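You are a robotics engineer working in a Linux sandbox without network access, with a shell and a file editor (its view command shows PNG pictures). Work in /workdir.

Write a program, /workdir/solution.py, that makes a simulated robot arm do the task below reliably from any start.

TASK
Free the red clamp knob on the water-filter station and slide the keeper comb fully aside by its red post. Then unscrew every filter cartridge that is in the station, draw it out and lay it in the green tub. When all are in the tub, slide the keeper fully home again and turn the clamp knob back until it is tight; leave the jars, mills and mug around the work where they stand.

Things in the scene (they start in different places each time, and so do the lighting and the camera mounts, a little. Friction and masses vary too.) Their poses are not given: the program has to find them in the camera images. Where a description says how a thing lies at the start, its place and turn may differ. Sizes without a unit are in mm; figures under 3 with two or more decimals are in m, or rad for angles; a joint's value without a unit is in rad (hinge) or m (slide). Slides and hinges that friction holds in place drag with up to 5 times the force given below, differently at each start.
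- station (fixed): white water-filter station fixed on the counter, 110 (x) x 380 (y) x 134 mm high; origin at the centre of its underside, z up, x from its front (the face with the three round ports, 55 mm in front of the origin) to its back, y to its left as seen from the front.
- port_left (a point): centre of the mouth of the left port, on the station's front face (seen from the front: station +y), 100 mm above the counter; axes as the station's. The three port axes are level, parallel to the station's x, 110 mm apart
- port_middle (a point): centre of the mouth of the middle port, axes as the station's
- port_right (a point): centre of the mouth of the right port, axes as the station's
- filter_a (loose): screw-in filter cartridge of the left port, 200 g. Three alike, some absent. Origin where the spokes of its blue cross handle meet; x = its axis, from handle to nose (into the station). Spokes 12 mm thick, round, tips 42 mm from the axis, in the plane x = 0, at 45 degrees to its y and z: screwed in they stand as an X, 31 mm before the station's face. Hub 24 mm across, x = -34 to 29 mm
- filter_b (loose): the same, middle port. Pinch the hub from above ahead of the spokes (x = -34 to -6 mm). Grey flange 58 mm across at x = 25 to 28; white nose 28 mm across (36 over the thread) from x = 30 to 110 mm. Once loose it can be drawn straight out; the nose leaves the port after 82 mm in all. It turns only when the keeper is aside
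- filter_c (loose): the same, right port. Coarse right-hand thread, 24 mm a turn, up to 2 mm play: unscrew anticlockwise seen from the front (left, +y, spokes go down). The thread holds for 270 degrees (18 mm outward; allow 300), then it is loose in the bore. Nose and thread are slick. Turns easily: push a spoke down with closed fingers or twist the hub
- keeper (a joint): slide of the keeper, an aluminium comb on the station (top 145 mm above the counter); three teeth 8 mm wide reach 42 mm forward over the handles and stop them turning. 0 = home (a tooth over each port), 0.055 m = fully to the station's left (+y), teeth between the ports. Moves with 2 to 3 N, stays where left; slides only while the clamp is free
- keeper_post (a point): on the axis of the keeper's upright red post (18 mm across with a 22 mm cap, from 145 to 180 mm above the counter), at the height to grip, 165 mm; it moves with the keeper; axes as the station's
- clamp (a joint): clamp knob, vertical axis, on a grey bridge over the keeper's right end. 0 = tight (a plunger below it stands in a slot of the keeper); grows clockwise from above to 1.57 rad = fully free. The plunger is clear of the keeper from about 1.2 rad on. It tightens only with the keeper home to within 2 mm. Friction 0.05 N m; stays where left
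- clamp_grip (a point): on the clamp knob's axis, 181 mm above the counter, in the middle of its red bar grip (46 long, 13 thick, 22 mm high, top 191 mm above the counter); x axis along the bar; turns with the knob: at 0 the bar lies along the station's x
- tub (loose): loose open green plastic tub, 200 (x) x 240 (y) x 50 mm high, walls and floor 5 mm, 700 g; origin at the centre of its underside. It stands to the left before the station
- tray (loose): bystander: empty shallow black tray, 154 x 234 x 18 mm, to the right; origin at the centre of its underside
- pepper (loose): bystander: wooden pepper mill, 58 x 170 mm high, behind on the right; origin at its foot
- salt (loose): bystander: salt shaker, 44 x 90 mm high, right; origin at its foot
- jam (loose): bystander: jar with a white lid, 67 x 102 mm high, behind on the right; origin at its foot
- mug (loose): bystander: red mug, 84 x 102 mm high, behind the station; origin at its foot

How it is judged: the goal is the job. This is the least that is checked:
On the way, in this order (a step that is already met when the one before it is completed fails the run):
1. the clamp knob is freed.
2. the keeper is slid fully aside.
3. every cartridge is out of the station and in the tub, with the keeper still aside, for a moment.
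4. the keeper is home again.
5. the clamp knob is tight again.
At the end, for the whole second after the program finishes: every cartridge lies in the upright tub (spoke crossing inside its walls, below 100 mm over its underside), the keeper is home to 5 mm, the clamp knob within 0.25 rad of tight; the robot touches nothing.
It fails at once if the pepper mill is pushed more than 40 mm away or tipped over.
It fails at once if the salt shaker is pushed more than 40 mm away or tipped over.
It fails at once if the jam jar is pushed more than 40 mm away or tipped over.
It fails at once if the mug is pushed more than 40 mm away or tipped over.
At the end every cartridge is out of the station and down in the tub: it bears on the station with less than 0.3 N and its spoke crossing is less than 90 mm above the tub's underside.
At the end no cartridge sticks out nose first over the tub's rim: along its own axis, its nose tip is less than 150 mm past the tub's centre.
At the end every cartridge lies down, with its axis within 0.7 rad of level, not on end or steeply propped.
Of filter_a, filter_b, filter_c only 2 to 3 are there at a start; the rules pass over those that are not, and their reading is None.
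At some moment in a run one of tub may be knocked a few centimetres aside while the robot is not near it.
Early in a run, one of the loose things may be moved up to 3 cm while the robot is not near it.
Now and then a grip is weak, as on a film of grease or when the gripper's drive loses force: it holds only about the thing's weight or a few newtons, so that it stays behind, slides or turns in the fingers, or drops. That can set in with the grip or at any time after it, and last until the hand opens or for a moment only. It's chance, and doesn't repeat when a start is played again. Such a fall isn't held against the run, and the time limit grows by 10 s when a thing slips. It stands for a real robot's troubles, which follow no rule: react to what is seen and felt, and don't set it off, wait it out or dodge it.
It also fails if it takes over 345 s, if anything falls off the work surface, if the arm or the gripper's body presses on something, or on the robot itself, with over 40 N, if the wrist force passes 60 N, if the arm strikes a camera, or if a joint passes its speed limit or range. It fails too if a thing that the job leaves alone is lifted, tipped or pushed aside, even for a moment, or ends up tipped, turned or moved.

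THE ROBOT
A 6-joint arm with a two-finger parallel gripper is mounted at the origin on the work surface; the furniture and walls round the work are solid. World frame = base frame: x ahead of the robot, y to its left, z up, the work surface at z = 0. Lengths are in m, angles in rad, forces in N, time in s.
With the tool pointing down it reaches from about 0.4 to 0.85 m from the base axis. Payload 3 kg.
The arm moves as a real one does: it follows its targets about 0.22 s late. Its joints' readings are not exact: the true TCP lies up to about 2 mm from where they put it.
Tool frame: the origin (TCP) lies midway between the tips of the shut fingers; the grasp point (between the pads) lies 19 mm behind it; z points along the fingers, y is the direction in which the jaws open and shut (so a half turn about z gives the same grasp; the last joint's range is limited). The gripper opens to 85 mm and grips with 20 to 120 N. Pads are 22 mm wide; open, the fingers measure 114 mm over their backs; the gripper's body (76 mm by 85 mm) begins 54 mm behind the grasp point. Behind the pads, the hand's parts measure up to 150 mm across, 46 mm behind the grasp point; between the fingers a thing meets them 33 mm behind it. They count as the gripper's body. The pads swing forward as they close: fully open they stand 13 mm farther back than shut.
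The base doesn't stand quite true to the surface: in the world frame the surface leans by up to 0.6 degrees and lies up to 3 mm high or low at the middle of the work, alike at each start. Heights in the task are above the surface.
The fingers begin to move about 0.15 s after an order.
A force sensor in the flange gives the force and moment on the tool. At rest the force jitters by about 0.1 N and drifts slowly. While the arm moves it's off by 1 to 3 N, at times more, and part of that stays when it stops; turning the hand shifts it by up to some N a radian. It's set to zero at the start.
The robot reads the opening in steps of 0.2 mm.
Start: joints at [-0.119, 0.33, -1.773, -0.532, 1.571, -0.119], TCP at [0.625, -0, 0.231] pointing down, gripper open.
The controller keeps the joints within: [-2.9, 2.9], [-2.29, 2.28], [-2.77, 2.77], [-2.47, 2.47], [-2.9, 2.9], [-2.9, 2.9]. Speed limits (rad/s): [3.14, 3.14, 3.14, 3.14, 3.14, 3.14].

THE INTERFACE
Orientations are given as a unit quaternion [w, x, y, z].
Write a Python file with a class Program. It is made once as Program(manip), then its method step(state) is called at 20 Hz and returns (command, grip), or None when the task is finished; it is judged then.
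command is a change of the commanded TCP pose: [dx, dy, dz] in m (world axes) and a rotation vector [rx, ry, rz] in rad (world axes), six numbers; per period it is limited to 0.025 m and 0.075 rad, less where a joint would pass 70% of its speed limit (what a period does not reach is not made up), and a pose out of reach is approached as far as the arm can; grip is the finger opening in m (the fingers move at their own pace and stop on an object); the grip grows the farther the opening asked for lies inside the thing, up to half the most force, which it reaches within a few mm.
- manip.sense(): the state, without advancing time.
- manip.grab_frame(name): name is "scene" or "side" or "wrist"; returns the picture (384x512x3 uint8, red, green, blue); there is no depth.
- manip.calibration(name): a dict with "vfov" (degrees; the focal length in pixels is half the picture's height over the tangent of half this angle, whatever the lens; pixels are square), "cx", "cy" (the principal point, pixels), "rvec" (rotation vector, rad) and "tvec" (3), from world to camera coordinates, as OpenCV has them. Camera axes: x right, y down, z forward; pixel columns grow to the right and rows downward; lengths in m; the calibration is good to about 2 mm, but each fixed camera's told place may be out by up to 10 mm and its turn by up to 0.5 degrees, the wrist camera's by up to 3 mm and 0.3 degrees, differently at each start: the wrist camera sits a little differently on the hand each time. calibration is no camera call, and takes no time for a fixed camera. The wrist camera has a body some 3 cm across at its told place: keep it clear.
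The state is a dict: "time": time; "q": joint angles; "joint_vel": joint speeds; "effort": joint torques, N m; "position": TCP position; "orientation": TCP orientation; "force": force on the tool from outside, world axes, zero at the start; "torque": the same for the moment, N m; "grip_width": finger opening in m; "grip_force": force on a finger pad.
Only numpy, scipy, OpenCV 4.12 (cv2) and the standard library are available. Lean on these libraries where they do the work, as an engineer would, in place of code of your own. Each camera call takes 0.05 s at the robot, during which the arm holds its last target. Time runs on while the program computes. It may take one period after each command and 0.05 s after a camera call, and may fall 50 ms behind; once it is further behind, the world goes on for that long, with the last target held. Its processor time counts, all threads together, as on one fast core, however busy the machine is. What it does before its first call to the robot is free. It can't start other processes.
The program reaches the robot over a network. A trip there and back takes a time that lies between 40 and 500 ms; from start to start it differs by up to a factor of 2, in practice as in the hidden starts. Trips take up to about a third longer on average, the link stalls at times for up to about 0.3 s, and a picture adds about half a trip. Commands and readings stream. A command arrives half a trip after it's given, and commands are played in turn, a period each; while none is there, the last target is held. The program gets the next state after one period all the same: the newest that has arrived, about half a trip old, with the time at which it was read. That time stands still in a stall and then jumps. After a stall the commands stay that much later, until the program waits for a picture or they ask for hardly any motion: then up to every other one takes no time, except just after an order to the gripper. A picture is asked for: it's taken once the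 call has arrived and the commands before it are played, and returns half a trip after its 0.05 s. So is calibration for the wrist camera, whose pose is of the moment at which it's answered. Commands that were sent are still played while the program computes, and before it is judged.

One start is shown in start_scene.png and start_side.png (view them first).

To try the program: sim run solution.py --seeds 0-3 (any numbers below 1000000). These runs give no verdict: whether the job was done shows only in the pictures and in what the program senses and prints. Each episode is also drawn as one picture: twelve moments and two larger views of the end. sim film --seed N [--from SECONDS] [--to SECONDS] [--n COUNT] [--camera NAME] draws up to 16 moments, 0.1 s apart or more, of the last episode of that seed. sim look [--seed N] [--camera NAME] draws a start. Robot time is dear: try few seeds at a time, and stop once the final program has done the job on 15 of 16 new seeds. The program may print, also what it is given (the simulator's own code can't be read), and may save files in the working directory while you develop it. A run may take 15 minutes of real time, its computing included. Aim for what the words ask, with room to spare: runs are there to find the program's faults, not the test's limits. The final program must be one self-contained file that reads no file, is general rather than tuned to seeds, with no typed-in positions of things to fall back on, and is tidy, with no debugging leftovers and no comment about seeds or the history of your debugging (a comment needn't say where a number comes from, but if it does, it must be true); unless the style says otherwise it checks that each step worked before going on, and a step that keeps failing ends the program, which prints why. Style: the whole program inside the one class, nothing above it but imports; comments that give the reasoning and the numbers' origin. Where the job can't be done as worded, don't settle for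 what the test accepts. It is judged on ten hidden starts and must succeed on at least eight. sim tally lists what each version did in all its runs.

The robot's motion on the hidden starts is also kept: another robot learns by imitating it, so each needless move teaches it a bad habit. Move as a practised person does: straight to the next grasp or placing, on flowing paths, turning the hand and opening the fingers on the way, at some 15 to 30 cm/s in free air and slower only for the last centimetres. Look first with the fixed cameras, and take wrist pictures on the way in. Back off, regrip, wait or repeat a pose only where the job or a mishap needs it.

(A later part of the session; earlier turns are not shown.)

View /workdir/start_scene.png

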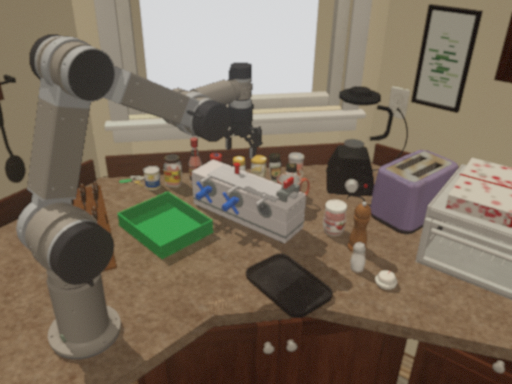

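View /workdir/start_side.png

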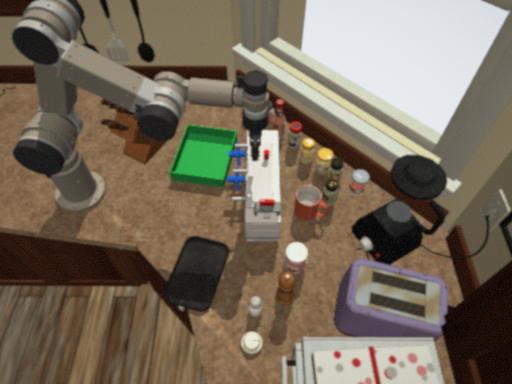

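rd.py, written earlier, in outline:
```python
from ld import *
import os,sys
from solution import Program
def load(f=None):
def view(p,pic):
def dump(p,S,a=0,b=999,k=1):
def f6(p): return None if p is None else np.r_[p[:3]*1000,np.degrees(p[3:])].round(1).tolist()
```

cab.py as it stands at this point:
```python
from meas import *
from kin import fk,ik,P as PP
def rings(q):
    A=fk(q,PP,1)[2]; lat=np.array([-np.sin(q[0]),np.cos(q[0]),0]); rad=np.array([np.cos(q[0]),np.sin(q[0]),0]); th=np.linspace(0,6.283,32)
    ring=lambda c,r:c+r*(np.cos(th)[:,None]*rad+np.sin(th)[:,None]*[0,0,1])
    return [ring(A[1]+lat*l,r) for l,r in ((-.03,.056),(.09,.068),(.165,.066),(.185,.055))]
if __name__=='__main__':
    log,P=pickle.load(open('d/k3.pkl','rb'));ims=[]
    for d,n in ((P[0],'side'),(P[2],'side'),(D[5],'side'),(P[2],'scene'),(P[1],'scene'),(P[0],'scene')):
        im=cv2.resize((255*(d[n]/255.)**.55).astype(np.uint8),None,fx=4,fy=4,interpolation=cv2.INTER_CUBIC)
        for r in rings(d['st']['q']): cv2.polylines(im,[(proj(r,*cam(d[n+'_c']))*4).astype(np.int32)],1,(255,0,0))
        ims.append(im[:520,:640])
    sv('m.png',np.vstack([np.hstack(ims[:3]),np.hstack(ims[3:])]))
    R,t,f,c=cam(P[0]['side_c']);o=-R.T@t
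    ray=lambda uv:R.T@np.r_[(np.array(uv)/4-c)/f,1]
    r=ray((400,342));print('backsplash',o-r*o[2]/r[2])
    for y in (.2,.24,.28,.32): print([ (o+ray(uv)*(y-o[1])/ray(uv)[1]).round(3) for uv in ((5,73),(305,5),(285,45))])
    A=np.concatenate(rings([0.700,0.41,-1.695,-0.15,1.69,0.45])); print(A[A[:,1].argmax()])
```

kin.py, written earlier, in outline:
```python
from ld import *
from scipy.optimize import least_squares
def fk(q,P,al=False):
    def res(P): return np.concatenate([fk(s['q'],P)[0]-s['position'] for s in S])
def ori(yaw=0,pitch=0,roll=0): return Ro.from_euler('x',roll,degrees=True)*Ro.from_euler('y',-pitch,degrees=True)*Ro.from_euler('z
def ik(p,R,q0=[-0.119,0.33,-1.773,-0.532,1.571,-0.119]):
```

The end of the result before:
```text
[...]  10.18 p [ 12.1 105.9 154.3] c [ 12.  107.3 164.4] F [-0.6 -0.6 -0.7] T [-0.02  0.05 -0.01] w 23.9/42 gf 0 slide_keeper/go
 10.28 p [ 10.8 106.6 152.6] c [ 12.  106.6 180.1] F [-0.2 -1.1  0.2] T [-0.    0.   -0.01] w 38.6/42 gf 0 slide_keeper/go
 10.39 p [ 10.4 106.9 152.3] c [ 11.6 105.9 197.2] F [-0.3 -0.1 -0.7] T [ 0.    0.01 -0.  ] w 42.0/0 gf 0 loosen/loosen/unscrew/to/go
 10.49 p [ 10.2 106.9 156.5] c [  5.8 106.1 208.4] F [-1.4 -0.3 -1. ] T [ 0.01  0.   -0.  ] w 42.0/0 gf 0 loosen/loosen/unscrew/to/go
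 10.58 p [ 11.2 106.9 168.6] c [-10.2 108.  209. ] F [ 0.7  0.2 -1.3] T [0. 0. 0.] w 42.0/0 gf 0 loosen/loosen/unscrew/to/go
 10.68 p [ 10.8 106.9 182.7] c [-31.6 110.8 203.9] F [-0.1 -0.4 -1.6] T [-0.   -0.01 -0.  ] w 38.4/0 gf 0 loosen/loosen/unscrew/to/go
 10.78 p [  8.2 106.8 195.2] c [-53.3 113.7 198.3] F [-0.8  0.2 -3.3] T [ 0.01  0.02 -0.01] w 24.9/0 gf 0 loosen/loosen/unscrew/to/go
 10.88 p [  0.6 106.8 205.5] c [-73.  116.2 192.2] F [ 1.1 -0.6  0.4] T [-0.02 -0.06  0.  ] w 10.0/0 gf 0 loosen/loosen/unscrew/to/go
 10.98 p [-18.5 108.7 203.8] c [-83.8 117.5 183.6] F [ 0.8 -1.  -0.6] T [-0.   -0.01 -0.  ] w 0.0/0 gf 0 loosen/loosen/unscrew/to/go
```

```bash
cd /workdir && cat > e1.py <<'E'
from rd import *
from cab import rings
from kin import fk,ik,P as PP
p,S,P=load('d/r_678_12.pkl')
def E(q):
    A=np.concatenate(rings(q)); A=A[(A[:,0]<0.13)&(A[:,2]>0.51)]; return A[:,1].max()*1000 if len(A) else 0
def Q(h): return ik(h[:3],p.turn(h)*Ro.from_euler('x',np.pi),[.5,.4,-1.7,-.2,1.6,.3])[0]
if __name__=='__main__':
  for s in S[-30::3]: print(s[0]['time'].__round__(2),s[0]['q'].round(2),E(s[0]['q']).round(),s[3])
  print(f6(p.tub))
  for tub in ([.414,.39,0,.21,0,0],[.422,.382,0,.5,0,0],[.41,.42,0,0,0,0],[.46,.40,0,-.3,0,0]):
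    tub=np.array(tub); print(tub)
    for name,h in (('slot+',[-.045,.06,.03,0,.38,-.17]),('slot+ r0',[-.045,.06,.03,0,.38,0]),('slot+ r.4',[-.045,.06,.03,0,.38,.4]),('slot0',[-.045,0,.03,0,.38,0]),('slot-',[-.045,-.056,.03,0,.38,0]),('slot- p0',[-.045,-.056,.03,0,0,0]),
      ('cross back',[-.06,-.06,.03,1.57,.38,0]),('cross mid',[0,-.06,.03,1.57,.38,0]),('cross front',[.06,-.06,.03,1.57,.38,0]),('cross back .49',[-.06,-.06,.03,1.57,.49,0]),('cross front .49',[.06,-.06,.03,1.57,.49,0])):
        w=p.compose(tub,np.array(h)); q=Q(w); w2=w.copy(); w2[2]=.19; q2=Q(w2); print('  %-16s'%name,q.round(2),E(q).round(),'hover',E(q2).round())
E
python3 e1.py
```

```bash
cd /workdir && sim film --seed 4 --from 28 --n 4 --camera side; sim look --seed 4 --camera scene; sim look --seed 4 --camera side; ls -t pics | head -4
```

```text
25.26 [ 0.33  0.09 -2.06 -0.27  1.66  0.27] 204.0 transfer/lay/go
25.42 [ 0.41  0.12 -2.01 -0.25  1.68  0.31] 209.0 transfer/lay/go
25.57 [ 0.47  0.16 -1.96 -0.23  1.69  0.35] 216.0 transfer/lay/go
25.72 [ 0.54  0.2  -1.9  -0.2   1.71  0.38] 224.0 transfer/lay/arrive
25.86 [ 0.6   0.24 -1.83 -0.18  1.72  0.41] 233.0 transfer/lay/arrive
25.98 [ 0.64  0.28 -1.78 -0.15  1.73  0.43] 241.0 transfer/lay/arrive
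26.44 [ 0.69  0.33 -1.7  -0.12  1.74  0.45] 252.0 transfer/lay/go
26.6 [ 0.69  0.33 -1.7  -0.12  1.74  0.45] 252.0 transfer/lay/go
26.75 [ 0.69  0.34 -1.7  -0.12  1.74  0.45] 254.0 transfer/lay/go
26.9 [ 0.7   0.37 -1.7  -0.13  1.71  0.45] 261.0 transfer/lay/go
[414.0, 390.1, 0.3, 12.3, 0.0, 0.0]
[0.414 0.39  0.    0.21  0.    0.   ]
  slot+            [ 0.74  0.66 -1.72 -0.4   1.61  0.49] 324.0 hover 272.0
  slot+ r0         [ 0.69  0.64 -1.83 -0.56  1.74  0.45] 315.0 hover 259.0
  slot+ r.4        [ 0.56  0.66 -2.06 -0.93  2.07  0.37] 299.0 hover 239.0
  slot0            [ 0.6   0.58 -1.94 -0.6   1.71  0.36] 296.0 hover 240.0
  slot-            [ 0.51  0.53 -2.03 -0.63  1.68  0.28] 278.0 hover 226.0
  slot- p0         [ 0.56  0.63 -2.35 -1.41  1.57  0.35] 299.0 hover 206.0
  cross back       [ 0.71  0.57 -2.23 -1.04  1.24 -1.03] 303.0 hover 207.0
  cross mid        [ 0.66  0.64 -2.07 -0.96  1.23 -1.09] 312.0 hover 237.0
  cross front      [ 0.62  0.72 -1.89 -0.88  1.22 -1.13] 321.0 hover 262.0
  cross back .49   [ 0.75  0.57 -2.17 -0.9   1.16 -0.97] 305.0 hover 214.0
  cross front .49  [ 0.65  0.73 -1.83 -0.76  1.13 -1.08] 327.0 hover 269.0
[0.422 0.382 0.    0.5   0.    0.   ]
  slot+            [ 0.76  0.63 -1.8  -0.45  1.5   0.24] 318.0 hover 260.0
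  slot+ r0         [ 0.7   0.61 -1.86 -0.53  1.64  0.18] 310.0 hover 252.0
  slot+ r.4        [ 0.55  0.61 -1.98 -0.65  1.99  0.05] 295.0 hover 239.0
  slot0            [ 0.6   0.58 -1.92 -0.55  1.61  0.09] 296.0 hover 242.0
  slot-            [ 0.5   0.56 -1.95 -0.56  1.57  0.  ] 282.0 hover 234.0
  slot- p0         [ 0.51  0.64 -2.31 -1.38  1.57  0.01] 281.0 hover 212.0
  cross back       [ 0.66  0.65 -2.29 -1.3   1.2  -1.39] 314.0 hover 213.0
  cross mid        [ 0.65  0.7  -2.1  -1.17  1.2  -1.41] 322.0 hover 243.0
  cross front      [ 0.63  0.78 -1.89 -1.04  1.19 -1.43] 322.0 hover 269.0
  cross back .49   [ 0.71  0.65 -2.27 -1.24  1.09 -1.34] 319.0 hover 216.0
  cross front .49  [ 0.67  0.79 -1.87 -1.    1.09 -1.38] 338.0 hover 275.0
[0.41 0.42 0.   0.   0.   0.  ]
  slot+            [ 0.75  0.73 -1.61 -0.37  1.7   0.69] 337.0 hover 289.0
  slot+ r0         [ 0.71  0.7  -1.76 -0.59  1.81  0.67] 327.0 hover 272.0
  slot+ r.4        [ 0.6   0.76 -2.04 -1.16  2.11  0.66] 310.0 hover 254.0
  slot0            [ 0.63  0.62 -1.92 -0.65  1.79  0.6 ] 306.0 hover 248.0
  slot-            [ 0.55  0.55 -2.04 -0.69  1.77  0.52] 286.0 hover 228.0
  slot- p0         [ 0.64  0.64 -2.3  -1.37  1.57  0.64] 310.0 hover 211.0
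  cross back       [ 0.77  0.56 -2.1  -0.82  1.3  -0.76] 305.0 hover 220.0
  cross mid        [ 0.7   0.63 -1.97 -0.78  1.28 -0.83] 314.0 hover 245.0
  cross front      [ 0.64  0.7  -1.82 -0.72  1.27 -0.89] 321.0 hover 266.0
  cross back .49   [ 0.8   0.57 -2.01 -0.65  1.24 -0.71] 308.0 hover 231.0
  cross front .49  [ 0.67  0.72 -1.74 -0.57  1.19 -0.84] 328.0 hover 276.0
[ 0.46  0.4   0.   -0.3   0.    0.  ]
  slot+            [ 0.64  0.79 -1.5  -0.36  1.77  0.87] 325.0 hover 297.0
  slot+ r0         [ 0.6   0.76 -1.68 -0.63  1.87  0.87] 311.0 hover 280.0
  slot+ r.4        [ 0.52  0.86 -1.98 -1.33  2.11  0.92] 285.0 hover 265.0
  slot0            [ 0.55  0.67 -1.87 -0.71  1.85  0.81] 294.0 hover 253.0
  slot-            [ 0.48  0.59 -2.03 -0.77  1.84  0.74] 274.0 hover 230.0
  slot- p0         [ 0.59  0.66 -2.23 -1.32  1.57  0.89] 308.0 hover 223.0
  cross back       [ 0.7   0.59 -1.96 -0.66  1.37 -0.54] 307.0 hover 241.0
  cross mid        [ 0.62  0.65 -1.86 -0.63  1.34 -0.62] 309.0 hover 255.0
  cross front      [ 0.55  0.71 -1.74 -0.59  1.32 -0.69] 291.0 hover 266.0
  cross back .49   [ 0.72  0.62 -1.85 -0.47  1.32 -0.5 ] 313.0 hover 255.0
  cross front .49  [ 0.57  0.74 -1.63 -0.41  1.26 -0.64] 297.0 hover 277.0
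```

```text
picture: /workdir/pics/part_3_4.png
picture: /workdir/pics/look_6.png
picture: /workdir/pics/look_7.png
look_7.png
look_6.png
part_3_4.png
part_2_4.png
```

View /workdir/pics/part_3_4.png

```bash
cd /workdir && cat meas.py ld.py; python3 - <<'E'
from meas import *
for d in D[:8]:
    for n in('scene','side'):
        R,t,f,c=cam(d[n+'_c']); print(n,(-R.T@t).round(3),R[2].round(2),round(f),end=' | ')
    print()
ims=[cv2.resize((255*(D[k][n]/255.)**.6).astype(np.uint8),None,fx=2,fy=2,interpolation=cv2.INTER_CUBIC) for k in(4,) for n in('scene','side')]
sv('m.png',np.hstack(ims))
E
```

View /workdir/m.png

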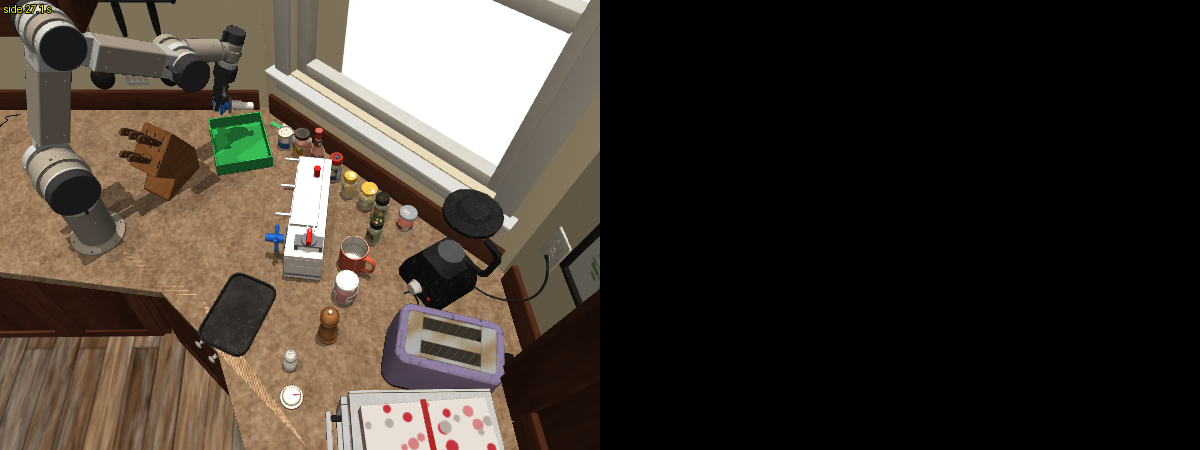

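```text
from ld import *
from scipy.optimize import least_squares
log,PK=pickle.load(open('d/k.pkl','rb'))
def proj(X,R,t,f,c,k=0):
    Y=X@R.T+t; u=Y[:,:2]/Y[:,2:]; return u*(1+k*(u**2).sum(1,keepdims=True))*f+c
def bp(d,uv,z):
    R,t,f,c=cam(d['wrist_c']); o=-R.T@t; r=R.T@np.r_[(np.array(uv)-c)/f,1]; return o+r*(z-o[2])/r[2]
def toolcam(d):
    R,t,f,c=cam(d['wrist_c']); Rt=Ro.from_quat(d['st']['orientation'],scalar_first=True).as_matrix()
    return R@Rt,R@d['st']['position']+t,f,c
def samples(segs,n=None):
    P=[];T=[];I=[]
    for i,(a,b) in enumerate(segs):
        a=np.array(a,float);b=np.array(b,float); m=max(4,int(np.linalg.norm(b-a)/(n or .004)))
        for u in np.linspace(0,1,m): P.append(a+(b-a)*u);T.append((b-a)/np.linalg.norm(b-a));I.append(i)
    return np.array(P),np.array(T),np.array(I)
def search(g,p,p2,reach):
    t=p2-p;t/=np.linalg.norm(t,axis=1,keepdims=True); n=np.c_[-t[:,1],t[:,0]]
    s=np.arange(-reach,reach+.01,.25); q=(p[:,None]+s[None,:,None]*n[:,None]).astype(np.float32)
    v=cv2.remap(g,q[...,0],q[...,1],cv2.INTER_CUBIC,borderValue=np.nan)
    gr=v[:,4:]-v[:,:-4]; ok=np.isfinite(gr).all(1); gr=np.nan_to_num(gr); i=gr.argmax(1)
    return p+s[2:-2][i][:,None]*n,n,gr.max(1)*ok
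if __name__=='__main__':
    # straightness of long edges
    for d in D+PK[:2]:
        g=cv2.GaussianBlur(d['wrist'].min(2).astype(np.float32),(0,0),.7)
        m=(g>90).astype(np.uint8); n,l,st,_=cv2.connectedComponentsWithStats(cv2.morphologyEx(m,cv2.MORPH_CLOSE,np.ones((3,3)))); m=l==1+st[1:,4].argmax()
        xs=np.arange(90,400); ys=m[:,xs].argmax(0); p=np.c_[xs,ys].astype(float)
        q,n,s=search(g,p,p+[1,0],3); co=np.polyfit(q[:,0]-254,q[:,1],2); r=q[:,1]-np.polyval(co,q[:,0]-254)
        ok=abs(r)<1;co=np.polyfit(q[ok,0]-254,q[ok,1],2)
        print(co[2],co[0]*268.5**2/(co[2]-192.6),r.std())
    R,t,f,c=toolcam(D[0])
    ims=[]
    for d in D[:4]:
        im=cv2.resize((255*(d['wrist']/255.)**.5).astype(np.uint8),None,fx=5,fy=5,interpolation=cv2.INTER_CUBIC)
        for sg in (1,-1):
            for x in (.011,-.011):
              for y in (.0427,.0502):
                for z in (-.0133,-.0508):
                    u=proj(np.array([[x,sg*y,z]]),R,t,f,c)[0]*5+2; cv2.circle(im,tuple(int(a) for a in u),3,(255,0,0),-1)
        ims.append(im[1150:1800,800:2200])
    sv('m.png',np.vstack(ims[:3]))
import pickle,glob,cv2,numpy as np
from scipy.spatial.transform import Rotation as Ro
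np.set_printoptions(precision=4,suppress=True,linewidth=160)
D=[pickle.load(open(f,'rb')) for f in sorted(glob.glob('/workdir/d/p*.pkl'),key=lambda f:int(f.split('/p')[-1].split('_')[0]))]
def cam(c):
    R=cv2.Rodrigues(c['rvec'])[0]; f=192/np.tan(np.radians(c['vfov'])/2)
    return R,c['tvec'],f,np.array([c['cx'],c['cy']])
def sv(n,im): cv2.imwrite(n,im[...,::-1])
scene [-0.456 -0.867  0.921] [ 0.7   0.52 -0.5 ] 503 | side [ 0.638 -0.818  1.215] [-0.01  0.56 -0.83] 401 | 
scene [-0.474 -0.886  0.922] [ 0.69  0.51 -0.5 ] 503 | side [ 0.62  -0.823  1.191] [ 0.    0.58 -0.81] 401 | 
scene [-0.469 -0.871  0.932] [ 0.69  0.52 -0.5 ] 503 | side [ 0.62  -0.822  1.208] [ 0.02  0.58 -0.82] 401 | 
scene [-0.48  -0.883  0.927] [ 0.7   0.51 -0.5 ] 503 | side [ 0.644 -0.821  1.211] [ 0.01  0.59 -0.81] 401 | 
scene [-0.463 -0.861  0.946] [ 0.69  0.5  -0.52] 503 | side [ 0.627 -0.818  1.216] [ 0.01  0.57 -0.82] 401 | 
scene [-0.455 -0.855  0.947] [ 0.7   0.51 -0.5 ] 503 | side [ 0.621 -0.824  1.219] [ 0.02  0.58 -0.81] 401 | 
scene [-0.465 -0.856  0.922] [ 0.7   0.51 -0.49] 503 | side [ 0.647 -0.829  1.203] [-0.01  0.59 -0.81] 401 | 
scene [-0.489 -0.876  0.917] [ 0.71  0.51 -0.49] 503 | side [ 0.621 -0.84   1.188] [ 0.01  0.6  -0.8 ] 401 |
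```

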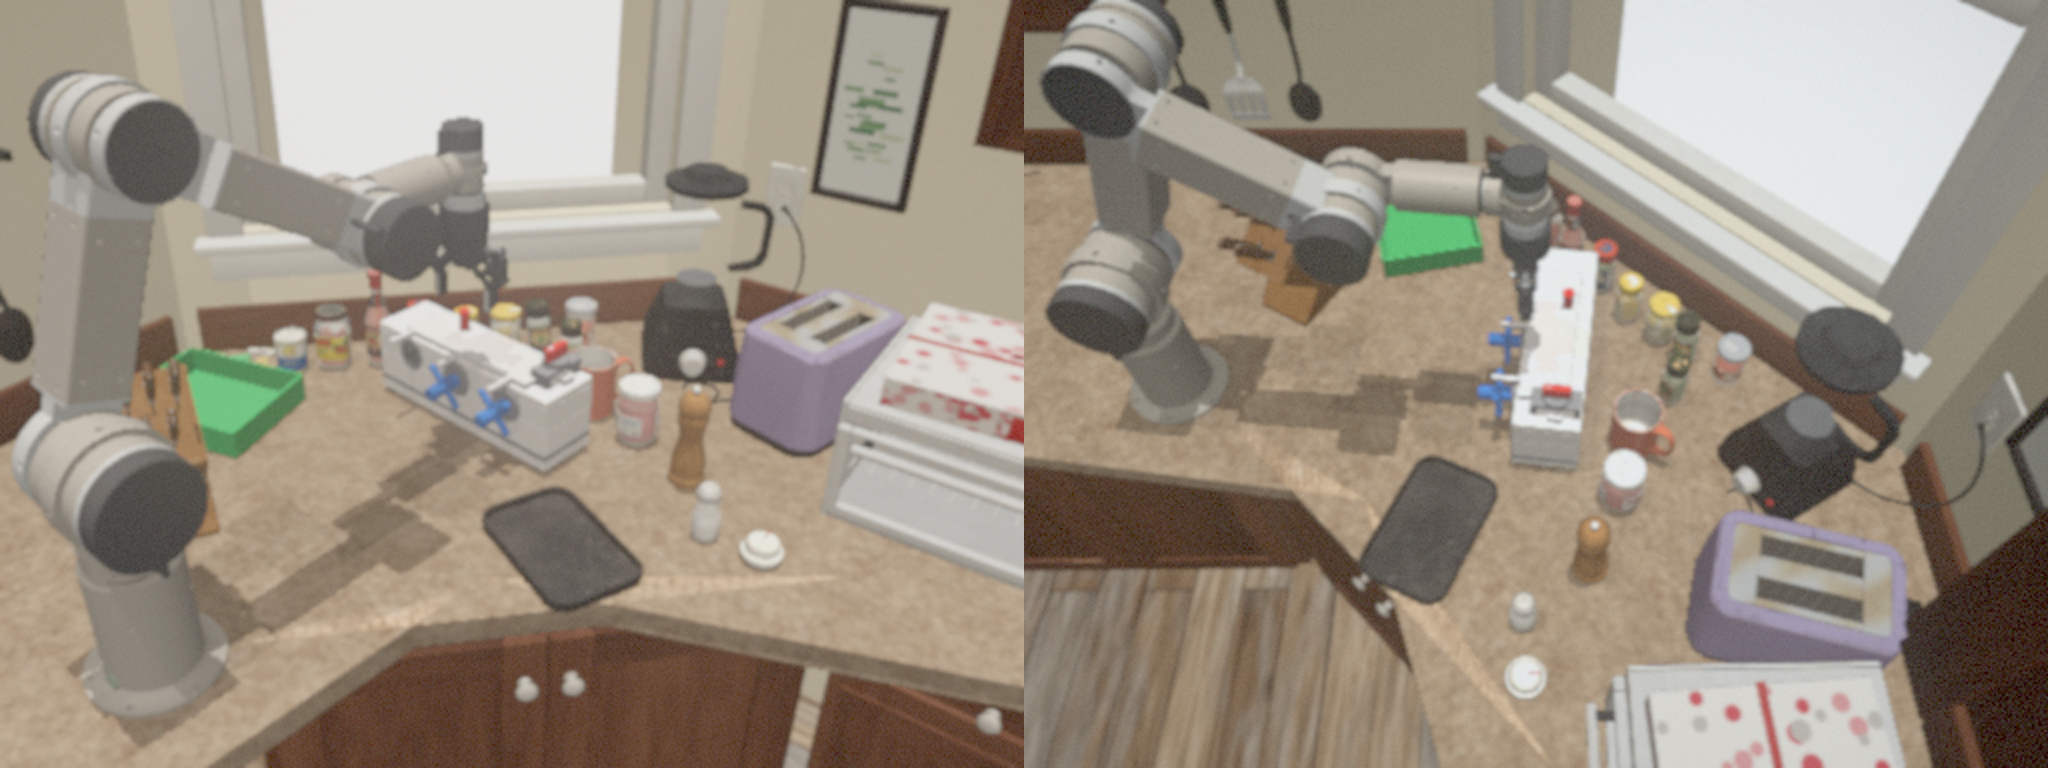

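```bash
cd /workdir && cat > probe4.py <<'E'
import numpy as np,pickle
from scipy.spatial.transform import Rotation as Ro
def fk(q):
    h,a2,a3,d4,d5,d6=[0.2755,0.3619,0.3148,0.0742,0.232,0.2269]
    R=Ro.from_rotvec([0,0,q[0]]); p=np.array([0,0,h])
    R=R*Ro.from_rotvec([0,q[1],0]); p=p+R.apply([0,0,a2])
    R=R*Ro.from_rotvec([0,-q[2],0]); p=p+R.apply([0,0,a3])
    R=R*Ro.from_rotvec([0,q[3],0]); p=p+R.apply([0,d4,d5])
    R=R*Ro.from_rotvec([0,0,q[4]-np.pi/2]); p=p+R.apply([d6,0,0])
    return p,R*Ro.from_rotvec([q[5],0,0])*Ro.from_matrix([[0,0,1],[0,-1,0],[1,0,0]])
W=[([-.2,.3,-1.15,.3,2.1,0],0),([-.3,.62,-.7,1.75,2.4,0],1),([-.3,.62,-.7,1.75,2.4,2.6],1),([0.1,.62,-.7,1.75,2.3,2.6],1),([-.6,.62,-.7,1.75,2.3,2.6],1)]
class Program:
    def __init__(s,m): s.m=m; s.g=s.run()
    def step(s,st): s.st=st; return next(s.g,None)
    def run(s):
        q=np.array(s.st['q']); P=[]
        for w,pic in W:
            n=int(np.abs(w-q).max()/.04)+10; a=fk(q)
            for u in np.linspace(0,1,n)[1:]:
                b=fk(q+(w-q)*u); yield np.r_[b[0]-a[0],(b[1]*a[1].inv()).as_rotvec()],.085; a=b
            q=np.array(w)
            if pic:
                for _ in range(18): yield np.zeros(6),.085
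                d={'st':s.st}
                for k in('wrist','side','scene'): d[k]=s.m.grab_frame(k); d[k+'_c']=s.m.calibration(k)
                P.append(d); pickle.dump(P,open('/workdir/d/k4.pkl','wb')); print(s.st['q'])
E
python3 - <<'E'
from probe4 import *
q=np.array([-0.119,0.33,-1.773,-0.532,1.571,-0.119])
for w,_ in W:
    for u in(.33,.66,1): p,R=fk(q+(w-q)*u); print(p.round(2),R.apply([0,0,1]).round(2),R.apply([1,0,0]).round(2))
    q=np.array(w)
E
sim run probe4.py --seeds 4; python3 - <<'E'
from ld import *
P=pickle.load(open('d/k4.pkl','rb'))
ims=[cv2.resize((255*(d['wrist']/255.)**.55).astype(np.uint8),None,fx=2,fy=2,interpolation=cv2.INTER_CUBIC) for d in P]
sv('m.png',np.vstack([np.hstack(ims[:2]),np.hstack(ims[2:])]))
E
```

View /workdir/m.png

```text
[0.64 0.02 0.28] [-0.03  0.18 -0.98] [ 1.   -0.07 -0.05]
[0.65 0.04 0.35] [-0.05  0.36 -0.93] [ 0.99 -0.13 -0.1 ]
[0.64 0.06 0.43] [-0.05  0.53 -0.85] [ 0.96 -0.2  -0.18]
[0.57 0.08 0.38] [-0.32  0.68 -0.66] [ 0.79 -0.19 -0.58]
[0.5  0.1  0.37] [-0.45  0.81 -0.37] [ 0.48 -0.13 -0.87]
[0.43 0.12 0.41] [-0.43  0.9  -0.05] [ 0.07 -0.02 -1.  ]
[0.43 0.12 0.41] [-0.43  0.9  -0.05] [-0.64 -0.34 -0.69]
[0.43 0.12 0.41] [-0.43  0.9  -0.05] [-0.9  -0.42  0.09]
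[0.43 0.12 0.41] [-0.43  0.9  -0.05] [-0.52 -0.2   0.83]
[0.41 0.17 0.41] [-0.57  0.82 -0.05] [-0.48 -0.28  0.83]
[0.38 0.22 0.41] [-0.7   0.72 -0.05] [-0.43 -0.36  0.83]
[0.34 0.26 0.4 ] [-0.81  0.59 -0.05] [-0.36 -0.42  0.83]
[0.39 0.18 0.4 ] [-0.65  0.76 -0.05] [-0.45 -0.33  0.83]
[0.42 0.08 0.4 ] [-0.46  0.89 -0.05] [-0.51 -0.22  0.83]
[ 0.43 -0.02  0.4 ] [-0.24  0.97 -0.05] [-0.55 -0.09  0.83]
seed 4: ran (16.72 s)
  peaks (forces smoothed over 0.04 s; joint_speed as a share of its limit): {'wrist_N': 1.35, 'joint_speed': 0.22}
  printed:
    [-2.99708095e-01  6.19895963e-01 -6.97152640e-01  1.75061630e+00
      2.39980773e+00  1.09887590e-03]
    [-0.2998619   0.62346739 -0.69291269  1.75511545  2.39999253  2.59867493]
    [ 0.09974156  0.62346694 -0.69291261  1.75510976  2.29975639  2.5988349 ]
    [-0.59919138  0.62346435 -0.69291353  1.75511054  2.29955196  2.59998315]
seed 4 drawn, picture: /workdir/pics/film_22_4.png
1 run
```

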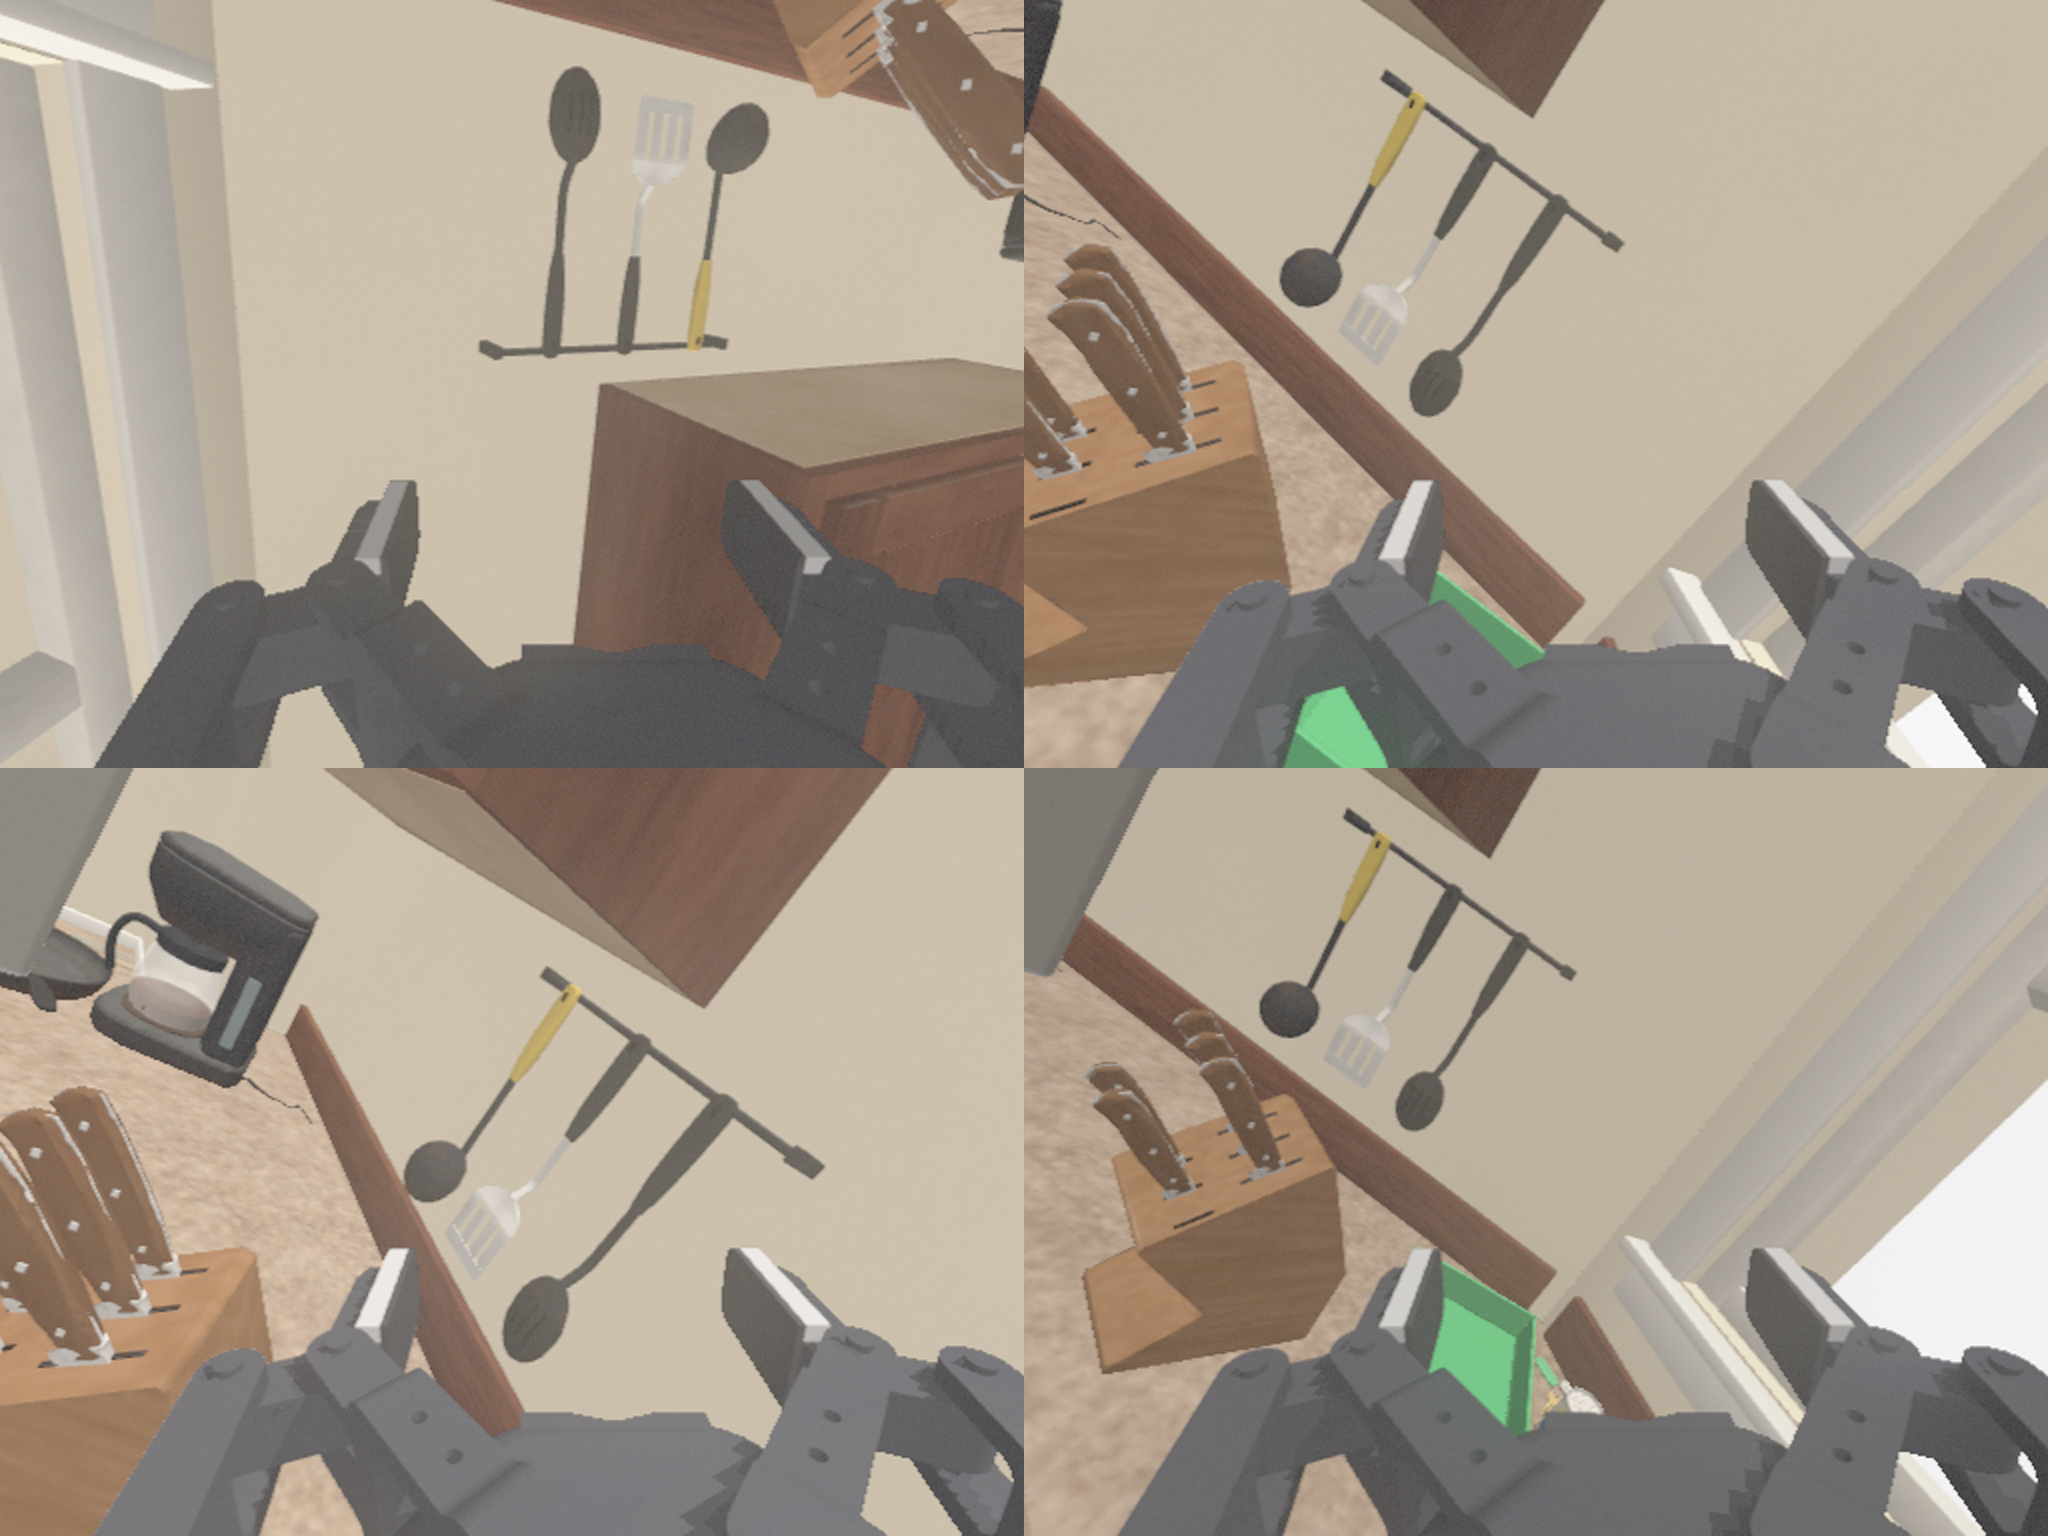

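```bash
cd /workdir && python3 - <<'E'
from meas import *
from cab import rings
P=pickle.load(open('d/k4.pkl','rb'))
def tri(obs):
    A=np.zeros((3,3));b=np.zeros(3);L=[]
    for u,v in obs:
        k=(u>=1024)+2*(v>=768); R,t,f,c=cam(P[k]['wrist_c']); o=-R.T@t; r=R.T@np.r_[(np.array([u%1024,v%768])/2-.25-c)/f,1]; r/=np.linalg.norm(r); M=np.eye(3)-np.outer(r,r); A+=M;b+=M@o;L.append((M,o))
    X=np.linalg.solve(A,b); return X.round(3),[round(np.linalg.norm(M@(X-o))*1000) for M,o in L]
print('back',tri([(600,384),(1533,118),(705,1007),(1490,857)]))
print('front',tri([(808,468),(464,790)]))
print('block',tri([(1241,363),(249,1248),(1291,1095)]),tri([(1256,455),(1335,1167)]))
print('knife',tri([(1075,303),(1228,1062)]),tri([(1092,246),(78,1090),(1196,1012)]))
ims=[]
for d in (P[3],P[2],P[0]):
    im=cv2.resize((255*(d['side'][:150,:170]/255.)**.55).astype(np.uint8),None,fx=4,fy=4,interpolation=cv2.INTER_CUBIC)
    for r in rings(d['st']['q']): cv2.polylines(im,[((proj(r,*cam(d['side_c']))+.5)*4).astype(np.int32)],1,(255,0,0))
    ims.append(im)
sv('m.png',np.hstack(ims))
E
```

View /workdir/m.png

```text
back (array([0.075, 0.598, 0.524]), [1, 1, 1, 1])
front (array([0.056, 0.29 , 0.525]), [0, 0])
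block (array([0.166, 0.26 , 0.237]), [1, 2, 0]) (array([0.255, 0.211, 0.235]), [0, 0])
knife (array([0.196, 0.121, 0.303]), [0, 0]) (array([0.131, 0.16 , 0.298]), [1, 1, 0])
```

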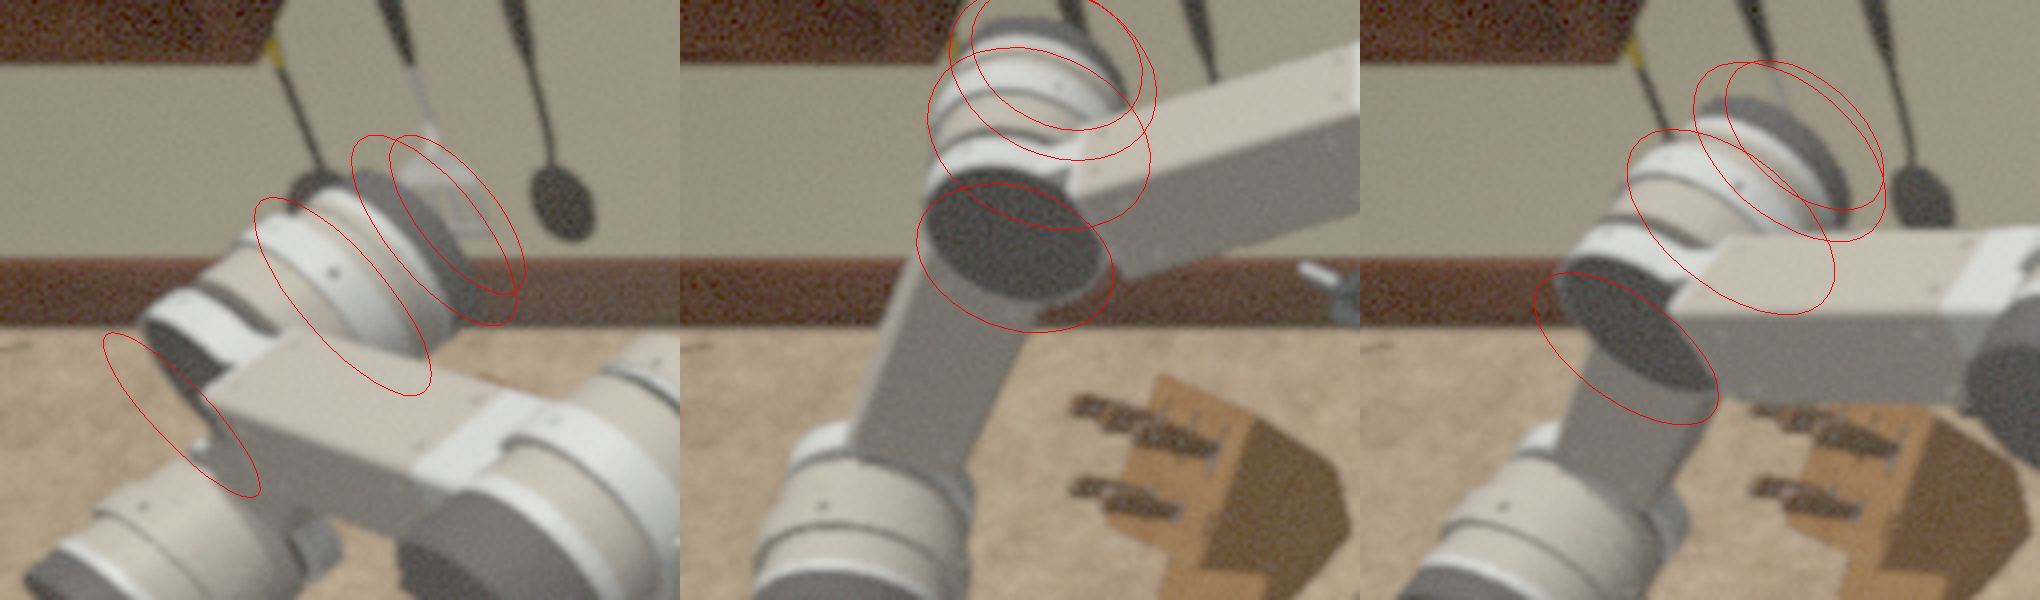

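```bash
cd /workdir && cat > e1.py <<'E'
from rd import *
from kin import fk,ik,P as PP
p=Program(None)
def E(q):
    A=fk(q,PP,1)[2]; lat=np.array([-np.sin(q[0]),np.cos(q[0]),0]); rad=np.array([np.cos(q[0]),np.sin(q[0]),0]); th=np.linspace(0,6.283,24)
    X=np.concatenate([A[1]+lat*l+r*(np.cos(th)[:,None]*rad+np.sin(th)[:,None]*[0,0,1]) for l,r in [(l,.066) for l in np.linspace(.06,.165,8)]+[(.175,r) for r in(.06,.04,.02)]])
    o=np.c_[X[:,0]-.06,.265-X[:,1],.52-X[:,2]]
    return (np.linalg.norm(np.maximum(o,0),axis=1)+np.minimum(o.max(1),0)).min()*1000
def Q(h): return ik(h[:3],p.turn(h)*Ro.from_euler('x',np.pi),[.5,.4,-1.7,-.2,1.6,.3])[0]
if __name__=='__main__':
  for q2 in(.34,.37,.4,.45): print(q2,E([.7,q2,-1.7,0,1.6,0]))
  for tub in ([.414,.39,0,.21,0,0],[.422,.382,0,.5,0,0],[.39,.42,0,0,0,0],[.46,.40,0,-.3,0,0],[.36,.42,0,.4,0,0]):
    tub=np.array(tub); print(tub)
    for name,h in [('y%.2f p%.2f r%.2f'%(y,pi,r),[-.045,y,.03,0,pi,r]) for y,pi,r in((.06,.38,-.17),(.06,.38,0),(.06,.38,.2),(.06,.38,.4),(.06,0,0),(.06,0,.2),(.06,.15,.3),(.06,0,.4),(0,.38,0),(0,0,0),(0,.2,.2),(-.056,.38,0),(-.056,0,0))]:
        w=p.compose(tub,np.array(h)); print('  %-22s'%name,Q(w).round(2),[round(E(Q(np.r_[w[:2],z,w[3:]]))) for z in(.03,.07,.11,.15,.19)])
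E
python3 e1.py
```

```text
0.34 14.749581292701986
0.37 8.191673172204705
0.4 1.7096364556329346
0.45 -7.47606794597333
[0.414 0.39  0.    0.21  0.    0.   ]
  y0.06 p0.38 r-0.17     [ 0.74  0.66 -1.72 -0.4   1.61  0.49] [-14, -13, -13, -13, -3]
  y0.06 p0.38 r0.00      [ 0.69  0.64 -1.83 -0.56  1.74  0.45] [-6, -4, -2, -1, 11]
  y0.06 p0.38 r0.20      [ 0.62  0.64 -1.95 -0.75  1.9   0.4 ] [5, 5, 7, 11, 24]
  y0.06 p0.38 r0.40      [ 0.56  0.66 -2.06 -0.93  2.07  0.37] [18, 18, 18, 19, 32]
  y0.06 p0.00 r0.00      [ 0.76  0.69 -2.13 -1.25  1.57  0.55] [-16, -14, -12, 11, 32]
  y0.06 p0.00 r0.20      [ 0.68  0.75 -2.21 -1.48  1.75  0.48] [-4, -5, -3, 10, 33]
  y0.06 p0.15 r0.30      [ 0.62  0.71 -2.17 -1.29  1.9   0.43] [5, 6, 6, 16, 35]
  y0.06 p0.00 r0.40      [ 0.61  0.84 -2.26 -1.7   1.94  0.43] [13, 8, 8, 8, 27]
  y0.00 p0.38 r0.00      [ 0.6   0.58 -1.94 -0.6   1.71  0.36] [10, 10, 10, 19, 31]
  y0.00 p0.00 r0.00      [ 0.66  0.65 -2.25 -1.33  1.57  0.45] [-1, 0, 6, 30, 51]
  y0.00 p0.20 r0.20      [ 0.55  0.61 -2.2  -1.11  1.83  0.34] [20, 20, 20, 35, 51]
  y-0.06 p0.38 r0.00     [ 0.51  0.53 -2.03 -0.63  1.68  0.28] [27, 27, 27, 35, 46]
  y-0.06 p0.00 r0.00     [ 0.56  0.63 -2.35 -1.41  1.57  0.35] [18, 18, 21, 44, 65]
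[0.422 0.382 0.    0.5   0.    0.   ]
  y0.06 p0.38 r-0.17     [ 0.76  0.63 -1.8  -0.45  1.5   0.24] [-16, -15, -16, -3, 8]
  y0.06 p0.38 r0.00      [ 0.7   0.61 -1.86 -0.53  1.64  0.18] [-7, -7, -7, 6, 17]
  y0.06 p0.38 r0.20      [ 0.62  0.6  -1.92 -0.6   1.81  0.12] [5, 5, 5, 14, 25]
  y0.06 p0.38 r0.40      [ 0.55  0.61 -1.98 -0.65  1.99  0.05] [19, 19, 19, 21, 32]
  y0.06 p0.00 r0.00      [ 0.73  0.66 -2.21 -1.3   1.57  0.23] [-11, -11, -2, 23, 45]
  y0.06 p0.00 r0.20      [ 0.64  0.69 -2.25 -1.4   1.77  0.15] [1, 1, 1, 24, 46]
  y0.06 p0.15 r0.30      [ 0.59  0.63 -2.17 -1.1   1.88  0.1 ] [11, 11, 11, 28, 45]
  y0.06 p0.00 r0.40      [ 0.56  0.73 -2.28 -1.47  1.97  0.06] [18, 18, 18, 25, 45]
  y0.00 p0.38 r0.00      [ 0.6   0.58 -1.92 -0.55  1.61  0.09] [10, 10, 11, 18, 28]
  y0.00 p0.00 r0.00      [ 0.61  0.65 -2.27 -1.35  1.57  0.11] [7, 7, 10, 33, 53]
  y0.00 p0.20 r0.20      [ 0.52  0.57 -2.14 -0.95  1.78  0.02] [24, 24, 24, 36, 50]
  y-0.06 p0.38 r0.00     [ 0.5   0.56 -1.95 -0.56  1.57  0.  ] [28, 28, 28, 29, 37]
  y-0.06 p0.00 r0.00     [ 0.51  0.64 -2.31 -1.38  1.57  0.01] [28, 28, 28, 41, 59]
[0.39 0.42 0.   0.   0.   0.  ]
  y0.06 p0.38 r-0.17     [ 0.77  0.7  -1.67 -0.4   1.7   0.71] [-19, -18, -18, -18, -14]
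  y0.06 p0.38 r0.00      [ 0.73  0.68 -1.81 -0.63  1.82  0.69] [-12, -12, -11, -9, 3]
  y0.06 p0.38 r0.20      [ 0.67  0.69 -1.97 -0.91  1.96  0.68] [-4, -3, -3, 2, 17]
  y0.06 p0.38 r0.40      [ 0.62  0.75 -2.09 -1.21  2.11  0.68] [6, 6, 7, 6, 21]
  y0.06 p0.00 r0.00      [ 0.82  0.71 -2.05 -1.19  1.57  0.82] [-27, -25, -24, -2, 19]
  y0.06 p0.00 r0.20      [ 0.77  0.8  -2.15 -1.51  1.71  0.78] [-17, -17, -18, -7, 18]
  y0.06 p0.15 r0.30      [ 0.7   0.78 -2.14 -1.44  1.89  0.73] [-7, -7, -5, -2, 20]
  y0.06 p0.00 r0.40      [ 0.71  0.93 -2.2  -1.83  1.87  0.75] [6, -8, -8, -9, 4]
  y0.00 p0.38 r0.00      [ 0.65  0.6  -1.97 -0.69  1.8   0.62] [0, 0, 1, 16, 29]
  y0.00 p0.00 r0.00      [ 0.75  0.66 -2.21 -1.3   1.57  0.75] [-14, -15, -3, 23, 45]
  y0.00 p0.20 r0.20      [ 0.63  0.66 -2.22 -1.27  1.85  0.64] [4, 5, 4, 27, 46]
  y-0.06 p0.38 r0.00     [ 0.57  0.53 -2.1  -0.73  1.77  0.54] [16, 16, 22, 38, 50]
  y-0.06 p0.00 r0.00     [ 0.66  0.63 -2.35 -1.41  1.57  0.66] [-2, -1, 16, 43, 67]
[ 0.46  0.4   0.   -0.3   0.    0.  ]
  y0.06 p0.38 r-0.17     [ 0.64  0.79 -1.5  -0.36  1.77  0.87] [4, 3, 2, 2, 2]
  y0.06 p0.38 r0.00      [ 0.6   0.76 -1.68 -0.63  1.87  0.87] [10, 10, 9, 9, 9]
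  y0.06 p0.38 r0.20      [ 0.56  0.78 -1.86 -0.97  1.99  0.88] [17, 17, 17, 17, 17]
  y0.06 p0.38 r0.40      [ 0.52  0.86 -1.98 -1.33  2.11  0.92] [40, 25, 25, 25, 25]
  y0.06 p0.00 r0.00      [ 0.71  0.78 -1.87 -1.07  1.57  1.01] [-9, -8, -9, -8, -5]
  y0.06 p0.00 r0.20      [ 0.67  0.85 -1.98 -1.43  1.68  0.98] [-2, -2, -3, -2, -2]
  y0.06 p0.15 r0.30      [ 0.6   0.86 -2.   -1.44  1.87  0.95] [18, 9, 9, 9, 10]
  y0.06 p0.00 r0.40      [ 0.62  0.98 -2.04 -1.78  1.81  0.96] [41, 11, 5, 5, 6]
  y0.00 p0.38 r0.00      [ 0.55  0.67 -1.87 -0.71  1.85  0.81] [20, 21, 20, 20, 20]
  y0.00 p0.00 r0.00      [ 0.65  0.71 -2.06 -1.2   1.57  0.95] [2, 0, -1, 5, 23]
  y0.00 p0.20 r0.20      [ 0.55  0.73 -2.11 -1.29  1.85  0.87] [21, 20, 21, 21, 29]
  y-0.06 p0.38 r0.00     [ 0.48  0.59 -2.03 -0.77  1.84  0.74] [32, 32, 32, 32, 41]
  y-0.06 p0.00 r0.00     [ 0.59  0.66 -2.23 -1.32  1.57  0.89] [11, 11, 11, 28, 47]
[0.36 0.42 0.   0.4  0.   0.  ]
  y0.06 p0.38 r-0.17     [ 0.86  0.63 -1.8  -0.44  1.58  0.42] [-31, -32, -19, -4, 8]
  y0.06 p0.38 r0.00      [ 0.8   0.6  -1.9  -0.58  1.72  0.37] [-23, -22, -10, 7, 20]
  y0.06 p0.38 r0.20      [ 0.73  0.6  -2.   -0.73  1.88  0.32] [-12, -9, -2, 16, 31]
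  y0.06 p0.38 r0.40      [ 0.66  0.62 -2.09 -0.88  2.05  0.28] [-1, -2, 2, 21, 37]
  y0.06 p0.00 r0.00      [ 0.86  0.67 -2.21 -1.3   1.57  0.46] [-34, -33, -5, 23, 48]
  y0.06 p0.00 r0.20      [ 0.78  0.72 -2.28 -1.51  1.76  0.39] [-20, -19, -11, 19, 46]
  y0.06 p0.15 r0.30      [ 0.72  0.67 -2.22 -1.28  1.9   0.34] [-11, -11, -2, 24, 46]
  y0.06 p0.00 r0.40      [ 0.7   0.81 -2.32 -1.69  1.95  0.33] [-8, -7, -8, 10, 39]
  y0.00 p0.38 r0.00      [ 0.71  0.55 -1.99 -0.61  1.68  0.29] [-8, -8, 7, 23, 37]
  y0.00 p0.00 r0.00      [ 0.76  0.64 -2.31 -1.38  1.57  0.36] [-16, -15, 9, 38, 64]
  y0.00 p0.20 r0.20      [ 0.65  0.58 -2.24 -1.1   1.81  0.25] [1, 0, 19, 40, 59]
  y-0.06 p0.38 r0.00     [ 0.61  0.51 -2.06 -0.63  1.65  0.2 ] [8, 8, 21, 36, 49]
  y-0.06 p0.00 r0.00     [ 0.65  0.62 -2.39 -1.44  1.57  0.25] [0, 3, 21, 50, 74]
```

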